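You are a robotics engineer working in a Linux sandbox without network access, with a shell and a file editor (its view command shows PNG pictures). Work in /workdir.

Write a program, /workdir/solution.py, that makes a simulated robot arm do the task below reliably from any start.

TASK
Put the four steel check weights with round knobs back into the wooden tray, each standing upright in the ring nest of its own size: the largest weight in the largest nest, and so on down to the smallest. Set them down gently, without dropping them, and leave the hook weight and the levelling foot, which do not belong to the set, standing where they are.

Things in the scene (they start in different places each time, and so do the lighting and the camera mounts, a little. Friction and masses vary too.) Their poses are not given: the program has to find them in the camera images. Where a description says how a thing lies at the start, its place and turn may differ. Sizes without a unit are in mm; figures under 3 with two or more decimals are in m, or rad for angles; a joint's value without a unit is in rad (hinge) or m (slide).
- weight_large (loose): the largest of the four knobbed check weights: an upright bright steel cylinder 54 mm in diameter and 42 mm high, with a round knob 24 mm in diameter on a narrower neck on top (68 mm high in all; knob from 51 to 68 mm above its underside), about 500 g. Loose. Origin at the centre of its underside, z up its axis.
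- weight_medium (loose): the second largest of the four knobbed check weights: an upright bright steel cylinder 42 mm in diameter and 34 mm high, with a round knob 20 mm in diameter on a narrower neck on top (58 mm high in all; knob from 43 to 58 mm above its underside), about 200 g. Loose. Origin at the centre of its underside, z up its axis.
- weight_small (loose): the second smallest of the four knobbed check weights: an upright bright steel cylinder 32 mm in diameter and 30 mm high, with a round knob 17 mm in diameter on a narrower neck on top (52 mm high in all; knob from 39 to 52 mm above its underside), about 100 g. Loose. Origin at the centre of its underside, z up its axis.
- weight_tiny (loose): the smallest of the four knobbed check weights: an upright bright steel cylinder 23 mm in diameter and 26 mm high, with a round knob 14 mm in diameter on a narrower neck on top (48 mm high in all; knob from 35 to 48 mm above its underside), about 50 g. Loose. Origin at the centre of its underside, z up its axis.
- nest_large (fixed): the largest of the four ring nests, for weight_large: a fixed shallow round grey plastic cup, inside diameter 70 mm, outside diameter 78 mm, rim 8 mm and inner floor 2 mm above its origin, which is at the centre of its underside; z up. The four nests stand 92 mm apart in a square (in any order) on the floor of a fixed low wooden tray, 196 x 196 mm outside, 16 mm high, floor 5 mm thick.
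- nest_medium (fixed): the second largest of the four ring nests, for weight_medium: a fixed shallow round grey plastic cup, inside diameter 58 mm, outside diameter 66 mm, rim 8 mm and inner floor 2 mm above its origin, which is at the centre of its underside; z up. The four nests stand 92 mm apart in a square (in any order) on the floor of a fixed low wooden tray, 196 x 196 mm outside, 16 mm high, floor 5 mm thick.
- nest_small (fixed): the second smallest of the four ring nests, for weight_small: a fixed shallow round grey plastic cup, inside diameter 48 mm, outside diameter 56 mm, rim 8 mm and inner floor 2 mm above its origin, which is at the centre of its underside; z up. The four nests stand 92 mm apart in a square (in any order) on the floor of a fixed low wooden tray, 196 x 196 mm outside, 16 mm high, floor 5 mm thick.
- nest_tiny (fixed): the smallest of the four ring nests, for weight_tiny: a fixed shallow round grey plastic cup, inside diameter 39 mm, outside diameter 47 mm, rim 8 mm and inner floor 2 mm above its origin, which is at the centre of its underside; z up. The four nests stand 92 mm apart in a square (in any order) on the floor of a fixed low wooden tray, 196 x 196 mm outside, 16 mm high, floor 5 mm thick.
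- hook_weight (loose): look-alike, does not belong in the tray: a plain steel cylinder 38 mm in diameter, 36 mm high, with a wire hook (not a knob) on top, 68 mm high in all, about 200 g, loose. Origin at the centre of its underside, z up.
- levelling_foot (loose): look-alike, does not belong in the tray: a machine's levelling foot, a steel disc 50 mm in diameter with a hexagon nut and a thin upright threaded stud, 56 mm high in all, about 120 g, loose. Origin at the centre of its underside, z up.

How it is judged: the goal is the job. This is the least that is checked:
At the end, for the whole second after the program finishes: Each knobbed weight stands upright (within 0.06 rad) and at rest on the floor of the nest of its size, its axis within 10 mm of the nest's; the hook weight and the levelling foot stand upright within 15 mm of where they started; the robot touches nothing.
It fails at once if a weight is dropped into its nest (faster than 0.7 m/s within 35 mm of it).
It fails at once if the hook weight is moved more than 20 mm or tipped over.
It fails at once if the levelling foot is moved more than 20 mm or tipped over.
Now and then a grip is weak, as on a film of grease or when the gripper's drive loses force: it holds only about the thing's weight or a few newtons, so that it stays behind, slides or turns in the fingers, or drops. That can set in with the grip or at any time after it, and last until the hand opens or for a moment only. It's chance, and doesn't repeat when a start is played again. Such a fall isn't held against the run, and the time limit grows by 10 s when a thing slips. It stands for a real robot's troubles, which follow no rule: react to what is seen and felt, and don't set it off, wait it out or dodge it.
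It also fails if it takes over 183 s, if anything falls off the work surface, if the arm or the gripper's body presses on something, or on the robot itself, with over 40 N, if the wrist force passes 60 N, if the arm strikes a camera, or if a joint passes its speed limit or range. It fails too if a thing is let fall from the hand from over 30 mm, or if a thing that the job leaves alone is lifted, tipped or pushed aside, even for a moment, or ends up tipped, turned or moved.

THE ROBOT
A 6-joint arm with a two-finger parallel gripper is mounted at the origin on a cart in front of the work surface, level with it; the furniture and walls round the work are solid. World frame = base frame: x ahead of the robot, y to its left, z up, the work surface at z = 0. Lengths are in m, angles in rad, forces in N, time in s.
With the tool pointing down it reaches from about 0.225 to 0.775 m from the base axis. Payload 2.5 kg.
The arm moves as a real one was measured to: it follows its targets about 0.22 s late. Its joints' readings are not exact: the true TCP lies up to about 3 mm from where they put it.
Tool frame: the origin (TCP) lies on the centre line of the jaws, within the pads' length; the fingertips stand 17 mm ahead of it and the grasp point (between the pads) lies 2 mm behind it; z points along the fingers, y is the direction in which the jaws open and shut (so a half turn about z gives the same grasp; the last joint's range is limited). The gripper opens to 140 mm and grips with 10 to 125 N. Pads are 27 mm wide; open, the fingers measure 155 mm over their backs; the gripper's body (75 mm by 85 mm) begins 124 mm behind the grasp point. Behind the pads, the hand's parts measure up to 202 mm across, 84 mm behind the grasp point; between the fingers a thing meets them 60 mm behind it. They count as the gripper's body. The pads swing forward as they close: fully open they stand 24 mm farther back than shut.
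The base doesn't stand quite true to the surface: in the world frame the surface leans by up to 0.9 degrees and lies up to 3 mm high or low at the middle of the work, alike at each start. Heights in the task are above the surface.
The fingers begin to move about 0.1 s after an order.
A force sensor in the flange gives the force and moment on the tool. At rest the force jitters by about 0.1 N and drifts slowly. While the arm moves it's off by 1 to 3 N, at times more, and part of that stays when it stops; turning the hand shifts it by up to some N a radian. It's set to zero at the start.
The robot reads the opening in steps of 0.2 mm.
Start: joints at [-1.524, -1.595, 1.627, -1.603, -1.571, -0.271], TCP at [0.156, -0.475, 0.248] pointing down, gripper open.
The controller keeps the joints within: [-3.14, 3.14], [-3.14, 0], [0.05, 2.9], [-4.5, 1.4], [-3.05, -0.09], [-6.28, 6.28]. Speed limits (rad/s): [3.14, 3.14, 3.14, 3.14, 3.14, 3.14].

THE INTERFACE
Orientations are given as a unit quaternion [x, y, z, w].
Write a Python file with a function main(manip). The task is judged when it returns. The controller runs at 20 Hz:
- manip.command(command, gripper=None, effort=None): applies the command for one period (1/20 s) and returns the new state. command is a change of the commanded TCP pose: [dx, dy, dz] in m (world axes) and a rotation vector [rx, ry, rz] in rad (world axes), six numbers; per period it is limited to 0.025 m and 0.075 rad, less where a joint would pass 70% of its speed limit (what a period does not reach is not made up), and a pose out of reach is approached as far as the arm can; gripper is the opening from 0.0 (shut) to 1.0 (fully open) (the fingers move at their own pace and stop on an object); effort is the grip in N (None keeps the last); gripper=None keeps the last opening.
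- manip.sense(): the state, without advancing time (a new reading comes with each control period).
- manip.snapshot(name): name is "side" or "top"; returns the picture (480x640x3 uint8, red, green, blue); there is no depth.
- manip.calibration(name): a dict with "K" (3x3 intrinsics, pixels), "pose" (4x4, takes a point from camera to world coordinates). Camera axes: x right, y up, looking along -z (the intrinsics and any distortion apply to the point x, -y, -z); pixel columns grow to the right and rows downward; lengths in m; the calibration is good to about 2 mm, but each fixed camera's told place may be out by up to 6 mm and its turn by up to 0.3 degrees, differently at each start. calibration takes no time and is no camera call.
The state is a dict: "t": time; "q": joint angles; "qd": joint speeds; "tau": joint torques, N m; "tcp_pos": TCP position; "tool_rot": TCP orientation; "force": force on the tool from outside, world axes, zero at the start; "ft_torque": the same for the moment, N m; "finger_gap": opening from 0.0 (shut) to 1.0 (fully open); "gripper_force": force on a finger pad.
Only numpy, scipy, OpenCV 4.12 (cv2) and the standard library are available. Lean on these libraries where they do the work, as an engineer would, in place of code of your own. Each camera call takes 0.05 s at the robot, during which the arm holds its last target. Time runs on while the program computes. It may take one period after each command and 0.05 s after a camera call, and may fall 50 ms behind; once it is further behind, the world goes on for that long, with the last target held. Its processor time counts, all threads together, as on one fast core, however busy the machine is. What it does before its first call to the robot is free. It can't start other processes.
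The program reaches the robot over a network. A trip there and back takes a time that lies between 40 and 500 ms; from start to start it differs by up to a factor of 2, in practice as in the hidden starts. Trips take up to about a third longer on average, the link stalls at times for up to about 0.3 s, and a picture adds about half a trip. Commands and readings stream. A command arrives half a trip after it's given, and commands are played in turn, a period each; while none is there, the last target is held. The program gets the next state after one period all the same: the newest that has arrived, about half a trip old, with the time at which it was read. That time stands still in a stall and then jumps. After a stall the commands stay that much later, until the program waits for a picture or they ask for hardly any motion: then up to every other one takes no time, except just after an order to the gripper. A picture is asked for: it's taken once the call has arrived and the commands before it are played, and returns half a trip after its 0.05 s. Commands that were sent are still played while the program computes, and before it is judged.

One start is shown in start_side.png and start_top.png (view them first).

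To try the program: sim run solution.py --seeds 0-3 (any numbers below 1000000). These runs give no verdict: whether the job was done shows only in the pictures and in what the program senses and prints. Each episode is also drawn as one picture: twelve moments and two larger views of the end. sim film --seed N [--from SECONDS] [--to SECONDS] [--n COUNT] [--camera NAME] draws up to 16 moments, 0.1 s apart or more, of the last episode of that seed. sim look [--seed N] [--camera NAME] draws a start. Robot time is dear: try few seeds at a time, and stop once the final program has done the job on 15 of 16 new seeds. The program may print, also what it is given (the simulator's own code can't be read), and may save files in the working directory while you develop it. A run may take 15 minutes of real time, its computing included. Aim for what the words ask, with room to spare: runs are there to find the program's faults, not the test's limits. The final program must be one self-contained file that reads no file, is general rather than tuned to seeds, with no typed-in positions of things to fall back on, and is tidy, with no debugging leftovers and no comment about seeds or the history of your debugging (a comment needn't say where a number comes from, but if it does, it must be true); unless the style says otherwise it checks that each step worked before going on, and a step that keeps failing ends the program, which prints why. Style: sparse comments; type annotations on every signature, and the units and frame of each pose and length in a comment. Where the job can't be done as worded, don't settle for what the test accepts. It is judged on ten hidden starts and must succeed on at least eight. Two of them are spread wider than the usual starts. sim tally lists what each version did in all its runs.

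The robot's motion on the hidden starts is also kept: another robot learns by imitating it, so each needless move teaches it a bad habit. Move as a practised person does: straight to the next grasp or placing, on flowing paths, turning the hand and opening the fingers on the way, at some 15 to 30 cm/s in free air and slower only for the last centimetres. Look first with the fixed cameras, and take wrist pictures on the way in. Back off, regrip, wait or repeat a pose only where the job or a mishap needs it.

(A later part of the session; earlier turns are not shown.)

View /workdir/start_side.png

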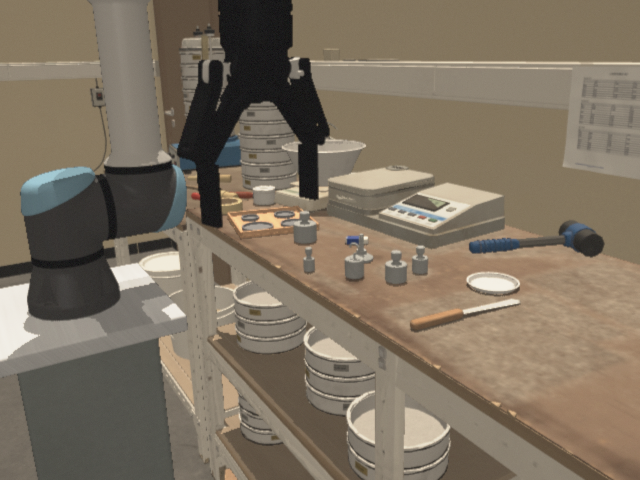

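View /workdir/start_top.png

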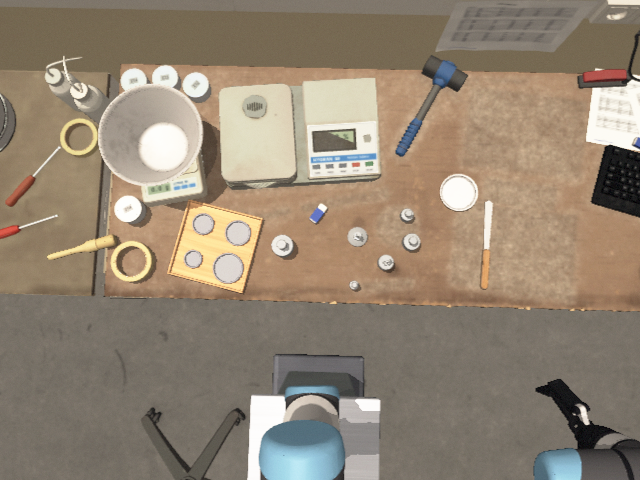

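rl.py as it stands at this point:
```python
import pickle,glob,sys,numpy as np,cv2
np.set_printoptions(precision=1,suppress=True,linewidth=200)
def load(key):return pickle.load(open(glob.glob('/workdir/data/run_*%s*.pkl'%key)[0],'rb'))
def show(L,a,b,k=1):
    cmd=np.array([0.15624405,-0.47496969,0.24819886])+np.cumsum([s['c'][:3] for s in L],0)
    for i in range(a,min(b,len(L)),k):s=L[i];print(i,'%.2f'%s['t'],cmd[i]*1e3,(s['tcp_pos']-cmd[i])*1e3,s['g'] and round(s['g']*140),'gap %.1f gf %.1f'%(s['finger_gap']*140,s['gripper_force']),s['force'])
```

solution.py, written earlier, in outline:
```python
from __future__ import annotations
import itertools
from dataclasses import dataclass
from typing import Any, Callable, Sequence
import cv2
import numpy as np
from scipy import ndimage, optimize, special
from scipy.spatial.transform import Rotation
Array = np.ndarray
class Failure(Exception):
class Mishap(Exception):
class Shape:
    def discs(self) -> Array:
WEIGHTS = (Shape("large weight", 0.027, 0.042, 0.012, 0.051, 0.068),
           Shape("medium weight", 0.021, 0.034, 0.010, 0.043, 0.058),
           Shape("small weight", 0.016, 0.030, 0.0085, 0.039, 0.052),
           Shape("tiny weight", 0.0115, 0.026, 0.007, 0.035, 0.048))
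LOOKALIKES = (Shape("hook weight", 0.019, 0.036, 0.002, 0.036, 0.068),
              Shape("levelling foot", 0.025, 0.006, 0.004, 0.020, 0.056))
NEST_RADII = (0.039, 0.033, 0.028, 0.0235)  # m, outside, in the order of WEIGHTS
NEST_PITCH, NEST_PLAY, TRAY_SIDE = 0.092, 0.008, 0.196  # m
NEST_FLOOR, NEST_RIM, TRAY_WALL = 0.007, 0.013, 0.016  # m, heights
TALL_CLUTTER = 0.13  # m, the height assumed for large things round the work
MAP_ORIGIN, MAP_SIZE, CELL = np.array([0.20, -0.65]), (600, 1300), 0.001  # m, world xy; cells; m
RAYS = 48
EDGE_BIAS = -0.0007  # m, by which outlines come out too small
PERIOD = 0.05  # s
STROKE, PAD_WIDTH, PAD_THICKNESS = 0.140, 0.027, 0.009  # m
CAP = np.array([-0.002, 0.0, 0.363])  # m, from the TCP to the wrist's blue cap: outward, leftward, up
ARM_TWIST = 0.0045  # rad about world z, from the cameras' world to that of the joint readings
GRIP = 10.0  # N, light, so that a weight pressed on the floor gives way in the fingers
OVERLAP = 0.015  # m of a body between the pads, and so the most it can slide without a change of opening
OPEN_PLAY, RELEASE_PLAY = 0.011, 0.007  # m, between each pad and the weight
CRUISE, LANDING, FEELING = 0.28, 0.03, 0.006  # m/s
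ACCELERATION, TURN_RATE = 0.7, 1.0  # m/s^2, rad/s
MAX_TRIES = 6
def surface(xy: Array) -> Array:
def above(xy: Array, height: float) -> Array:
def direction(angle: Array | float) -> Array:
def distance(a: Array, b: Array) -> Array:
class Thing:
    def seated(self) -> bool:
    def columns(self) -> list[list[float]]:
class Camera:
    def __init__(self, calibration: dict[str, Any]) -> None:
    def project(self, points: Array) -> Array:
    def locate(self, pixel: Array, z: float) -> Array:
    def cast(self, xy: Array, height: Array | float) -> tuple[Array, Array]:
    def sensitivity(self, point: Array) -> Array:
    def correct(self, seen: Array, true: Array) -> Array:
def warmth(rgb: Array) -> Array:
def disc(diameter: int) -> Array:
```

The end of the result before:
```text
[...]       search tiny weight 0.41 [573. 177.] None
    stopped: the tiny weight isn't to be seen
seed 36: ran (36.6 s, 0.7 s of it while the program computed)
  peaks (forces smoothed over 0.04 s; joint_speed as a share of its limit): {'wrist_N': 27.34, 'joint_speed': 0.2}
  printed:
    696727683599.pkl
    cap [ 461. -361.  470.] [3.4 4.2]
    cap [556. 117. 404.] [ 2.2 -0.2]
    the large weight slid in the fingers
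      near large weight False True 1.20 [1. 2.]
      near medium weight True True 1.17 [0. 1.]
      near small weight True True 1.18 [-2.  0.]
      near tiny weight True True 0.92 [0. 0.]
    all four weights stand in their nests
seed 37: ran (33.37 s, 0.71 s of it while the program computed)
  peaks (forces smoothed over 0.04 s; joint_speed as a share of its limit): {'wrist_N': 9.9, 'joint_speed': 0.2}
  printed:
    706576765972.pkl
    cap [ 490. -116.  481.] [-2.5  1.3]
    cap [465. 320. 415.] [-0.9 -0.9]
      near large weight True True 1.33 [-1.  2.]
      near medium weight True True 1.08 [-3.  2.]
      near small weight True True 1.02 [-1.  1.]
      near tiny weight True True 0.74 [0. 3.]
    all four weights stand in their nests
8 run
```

```bash
cd /workdir; python3 - <<'E'
from solution import *;from rl import load,show
L,pics,ev,cal=load('693976176973');v=Overhead(Camera(cal),pics[0][0]);print(v.wood)
for p in v.round_patches():
    if .4<p.centre[0]<.7:print(p.centre*1e3,round(p.radius*1e3),len(p.outline),[round(v.fit(p,s.discs())[1],1) for s in WEIGHTS+LOOKALIKES])
a=np.vstack([v.rgb[160:520,150:1050],cv2.applyColorMap(np.uint8(np.clip((v.warmth-v.wood+.7)*255,0,255)),cv2.COLORMAP_TURBO)[160:520,150:1050,::-1]])
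L,pics,ev,cal=load('695672662762');sc=Scene(Camera(cal),pics[0][0]);c=Changes(sc,pics[3][0]);p=np.int32((sc.tray-MAP_ORIGIN)*1000)
crop=lambda a:cv2.resize(a[p[0]-110:p[0]+115,p[1]-110:p[1]+115],None,fx=2,fy=2)
b=np.hstack([crop(Overhead(sc.camera,pics[3][0]).rgb),crop(np.dstack([(c.steel+1)*127]*2+[np.abs(c.top_edges)*255]))])
cv2.imwrite('pics/z.png',cv2.resize(np.uint8(np.vstack([a,b]))[...,::-1],None,fx=1.5,fy=1.5))
L,pics,ev,cal=load('674696260292');print([(e[0],e[1]) for e in ev]);i=[e[1] for e in ev if e[0]=='reassess'];show(L,i[0]-10,i[1]+90,3)
E
```

View /workdir/pics/z.png

```text
0.49551644921302795
[ 455. -212.] 26 48 [np.float64(7.9), np.float64(25.4), 99.0, 99.0, 99.0, np.float64(7.1)]
[ 570. -310.] 22 48 [np.float64(33.3), np.float64(7.0), np.float64(55.4), 99.0, np.float64(16.5), np.float64(0.2)]
[ 444. -102.] 20 48 [99.0, np.float64(0.3), np.float64(23.6), 99.0, np.float64(2.9), np.float64(12.1)]
[632. -99.] 18 48 [99.0, np.float64(9.3), np.float64(7.7), np.float64(53.7), np.float64(2.4), np.float64(31.6)]
[587. 475.] 17 34 [99.0, np.float64(404.0), np.float64(446.1), np.float64(1225.6), np.float64(489.7), 99.0]
[618. 494.] 16 32 [99.0, np.float64(64.5), np.float64(16.1), np.float64(20.2), np.float64(49.7), 99.0]
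[ 543. -152.] 15 48 [99.0, np.float64(29.5), np.float64(0.0), np.float64(21.4), np.float64(12.4), 99.0]
[596.  77.] 13 48 [99.0, 99.0, np.float64(7.9), np.float64(19.7), np.float64(27.6), 99.0]
[ 632. -432.] 11 42 [99.0, 99.0, np.float64(54.7), np.float64(9.5), 99.0, 99.0]
[ 606. -431.] 10 37 [99.0, 99.0, np.float64(99.3), np.float64(10.2), 99.0, 99.0]
[ 618. -431.] 10 37 [99.0, 99.0, np.float64(54.3), np.float64(14.7), 99.0, 99.0]
[ 579. -430.] 9 36 [99.0, 99.0, np.float64(66.8), np.float64(28.4), 99.0, 99.0]
[491. 124.] 8 48 [99.0, 99.0, 99.0, np.float64(6.1), 99.0, 99.0]
[ 554. -428.] 8 38 [99.0, 99.0, 99.0, np.float64(37.0), 99.0, 99.0]
[ 563. -429.] 8 37 [99.0, 99.0, 99.0, np.float64(33.7), 99.0, 99.0]
[ 534. -427.] 7 42 [99.0, 99.0, 99.0, np.float64(22.8), 99.0, 99.0]
[450. 314.] 36 48 [99.0, 99.0, 99.0, 99.0, 99.0, 99.0]
[599. 487.] 35 48 [99.0, 99.0, 99.0, 99.0, 99.0, 99.0]
[543. 322.] 30 48 [np.float64(7.4), 99.0, 99.0, 99.0, 99.0, np.float64(59.8)]
[458. 222.] 25 48 [np.float64(8.3), np.float64(23.1), 99.0, 99.0, np.float64(43.9), np.float64(6.8)]
[550. 230.] 21 48 [np.float64(53.9), np.float64(3.0), np.float64(30.1), 99.0, np.float64(5.7), np.float64(3.0)]
[ 666. -353.] 41 27 [99.0, 99.0, 99.0, 99.0, 99.0, 99.0]
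[669. 331.] 23 28 [np.float64(38.1), np.float64(12.0), np.float64(55.8), 99.0, np.float64(22.2), np.float64(10.0)]
[ 589. -430.] 8 36 [99.0, 99.0, 99.0, np.float64(28.9), 99.0, 99.0]
[('pick', 0), ('grip', 59), ('carry', 74), ('release', 148), ('pick', 149), ('grip', 190), ('carry', 204), ('reassess', 220), ('reassess', 238), ('release', 313), ('pick', 323), ('grip', 364), ('carry', 382), ('release', 428), ('pick', 435), ('grip', 481), ('carry', 496), ('release', 552), ('look_again', 559), ('pick', 598), ('grip', 630), ('carry', 645), ('release', 721), ('look_again', 734)]
210 12.15 [579.4  67.1  71.8] [  0.9  -4.  -26.7] None gap 53.0 gf 12.3 [-0.8 -3.2 -1.4]
213 12.32 [576.   83.5  84.6] [  3.9 -20.3 -35.6] None gap 53.0 gf 10.9 [-1.6 -3.6 -1.6]
216 12.47 [569.2 116.8  93.1] [ 10.6 -51.5 -31.6] None gap 44.5 gf 0.0 [-2.3 -2.  -0.1]
219 12.62 [566.  132.5  96.3] [ 11.7 -57.4 -21. ] None gap 23.1 gf 11.8 [-1.1 -3.4 -4.7]
222 12.77 [566.  132.5  96.3] [  7.6 -36.3 -10.4] None gap 23.1 gf 13.2 [-0.4 -9.8 -3.7]
225 12.92 [566.  132.5  96.3] [  3.7 -16.9  -3.3] None gap 23.2 gf 38.5 [ -1.5 -20.1   2.1]
228 13.04 [566.  132.5 100.2] [ 1.6 -8.  -5. ] None gap 23.2 gf 41.6 [  0.3 -19.2   0.4]
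231 13.22 [565.9 132.7 117.5] [  0.7  -4.  -21.4] None gap 23.2 gf 41.4 [ -0.8 -19.9  -0.1]
234 13.37 [565.4 135.5 145.6] [  0.2  -3.3 -48.6] None gap 23.1 gf 40.4 [-2.3 -2.4 -5.9]
237 13.49 [565.6 132.4 158.8] [ -0.    0.  -56.1] None gap 23.1 gf 40.4 [-1.3 -2.8 -6.3]
240 13.67 [565.6 132.4 158.8] [  0.1   1.1 -35. ] None gap 23.1 gf 40.4 [-1.  -3.  -5.8]
243 13.82 [565.6 132.4 158.8] [ -0.1   3.5 -13.8] None gap 23.1 gf 40.5 [-0.5 -1.9 -3.8]
246 13.94 [564.8 136.1 157.9] [ 0.6 -1.9 -4.2] None gap 23.1 gf 40.5 [-1.4 -2.5 -4.3]
249 14.11 [561.5 152.9 156.3] [  3.9 -20.    1. ] None gap 23.1 gf 40.5 [-1.3 -2.7 -5.1]
252 14.27 [555.2 184.2 157.2] [ 10.  -50.6   0.7] None gap 23.1 gf 40.5 [-1.  -3.3 -4.6]
255 14.40 [547.5 222.1 158.3] [ 16.4 -82.3  -1.3] None gap 23.1 gf 40.5 [-0.7 -3.5 -4.7]
258 14.57 [542.2 248.6 152.5] [ 17.7 -88.    3.9] None gap 23.1 gf 40.5 [-0.8 -3.6 -4.7]
261 14.71 [539.8 260.6 136.9] [ 14.6 -71.   20.3] None gap 23.1 gf 40.5 [-1.  -2.8 -4.8]
264 14.85 [539.1 263.7 114.3] [  9.2 -43.4  41.9] None gap 23.1 gf 40.5 [-1.1 -1.4 -3.9]
267 15.00 [539.1 263.9 103.1] [  4.3 -19.6  45.9] None gap 23.1 gf 40.5 [-0.3 -1.9 -3.8]
270 15.15 [539.1 263.9  99.1] [ 1.5 -6.8 34.2] None gap 23.1 gf 40.5 [-0.9 -2.4 -3.9]
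273 15.32 [539.1 263.9  97.9] [ 0.2 -1.7 16.4] None gap 23.1 gf 40.4 [-1.8 -2.7 -5.5]
276 15.45 [539.1 263.9  97. ] [-0.2 -0.6  8.2] None gap 23.1 gf 40.4 [-1.8 -1.5 -5.6]
279 15.62 [539.1 263.9  96.1] [-0.3 -0.2  3.5] None gap 23.1 gf 40.4 [-1.4 -2.5 -4.4]
282 15.76 [539.1 263.9  95.2] [-0.3 -0.1  2.6] None gap 23.1 gf 40.5 [-1.2 -1.9 -4.3]
285 15.90 [539.1 263.9  94.3] [-0.3 -0.1  2.4] None gap 23.1 gf 40.4 [-0.8 -2.6 -4.2]
288 16.02 [539.1 263.9  93.4] [-0.3 -0.   2.4] None gap 23.1 gf 40.5 [-1.  -2.4 -4.5]
291 16.22 [539.1 263.9  92.5] [-0.3 -0.   2.1] None gap 23.1 gf 40.5 [-1.1 -2.9 -4.3]
294 16.37 [539.1 263.9  91.6] [-0.3 -0.1  2.1] None gap 23.1 gf 40.4 [-1.5 -2.5 -4.2]
297 16.50 [539.1 263.9  90.7] [-0.3 -0.   2.2] None gap 23.1 gf 40.5 [-1.5 -2.5 -4.4]
300 16.67 [539.1 263.9  89.8] [-0.3 -0.1  2.1] None gap 23.1 gf 40.5 [-0.9 -2.3 -4.7]
303 16.82 [539.1 263.9  88.9] [-0.3 -0.1  2.1] None gap 23.1 gf 40.4 [-1.  -2.5 -4.3]
306 16.95 [539.1 263.9  88. ] [-0.3 -0.   2.2] None gap 23.1 gf 40.5 [-1.  -2.1 -4.4]
309 17.12 [539.1 263.9  87.1] [-0.3 -0.1  2.1] None gap 23.1 gf 40.5 [-1.1 -2.9 -4.1]
312 17.27 [539.  263.9  88.9] [ 0.1  0.  -0.1] None gap 23.1 gf 40.9 [-1.6 -2.7  1.9]
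315 17.42 [539.  263.9  88.9] [ 0.5  0.1 -0.5] None gap 23.1 gf 41.3 [-1.5 -2.6  8.1]
318 17.56 [539.  263.9  88.9] [ 0.7  0.1 -0.5] None gap 23.1 gf 41.3 [-1.7 -2.5  8. ]
321 17.72 [539.  263.9  88.9] [ 0.  -0.1 -0.5] None gap 53.8 gf 0.0 [-1.2 -2.6  0.6]
324 17.88 [539.  263.9  90.3] [ 0.   0.  -1.6] None gap 68.0 gf 0.0 [-1.6 -2.3 -0. ]
327 18.01 [538.7 263.2 102.7] [  0.2   0.7 -13.9] None gap 68.0 gf 0.0 [-1.3 -2.7  0.1]
```

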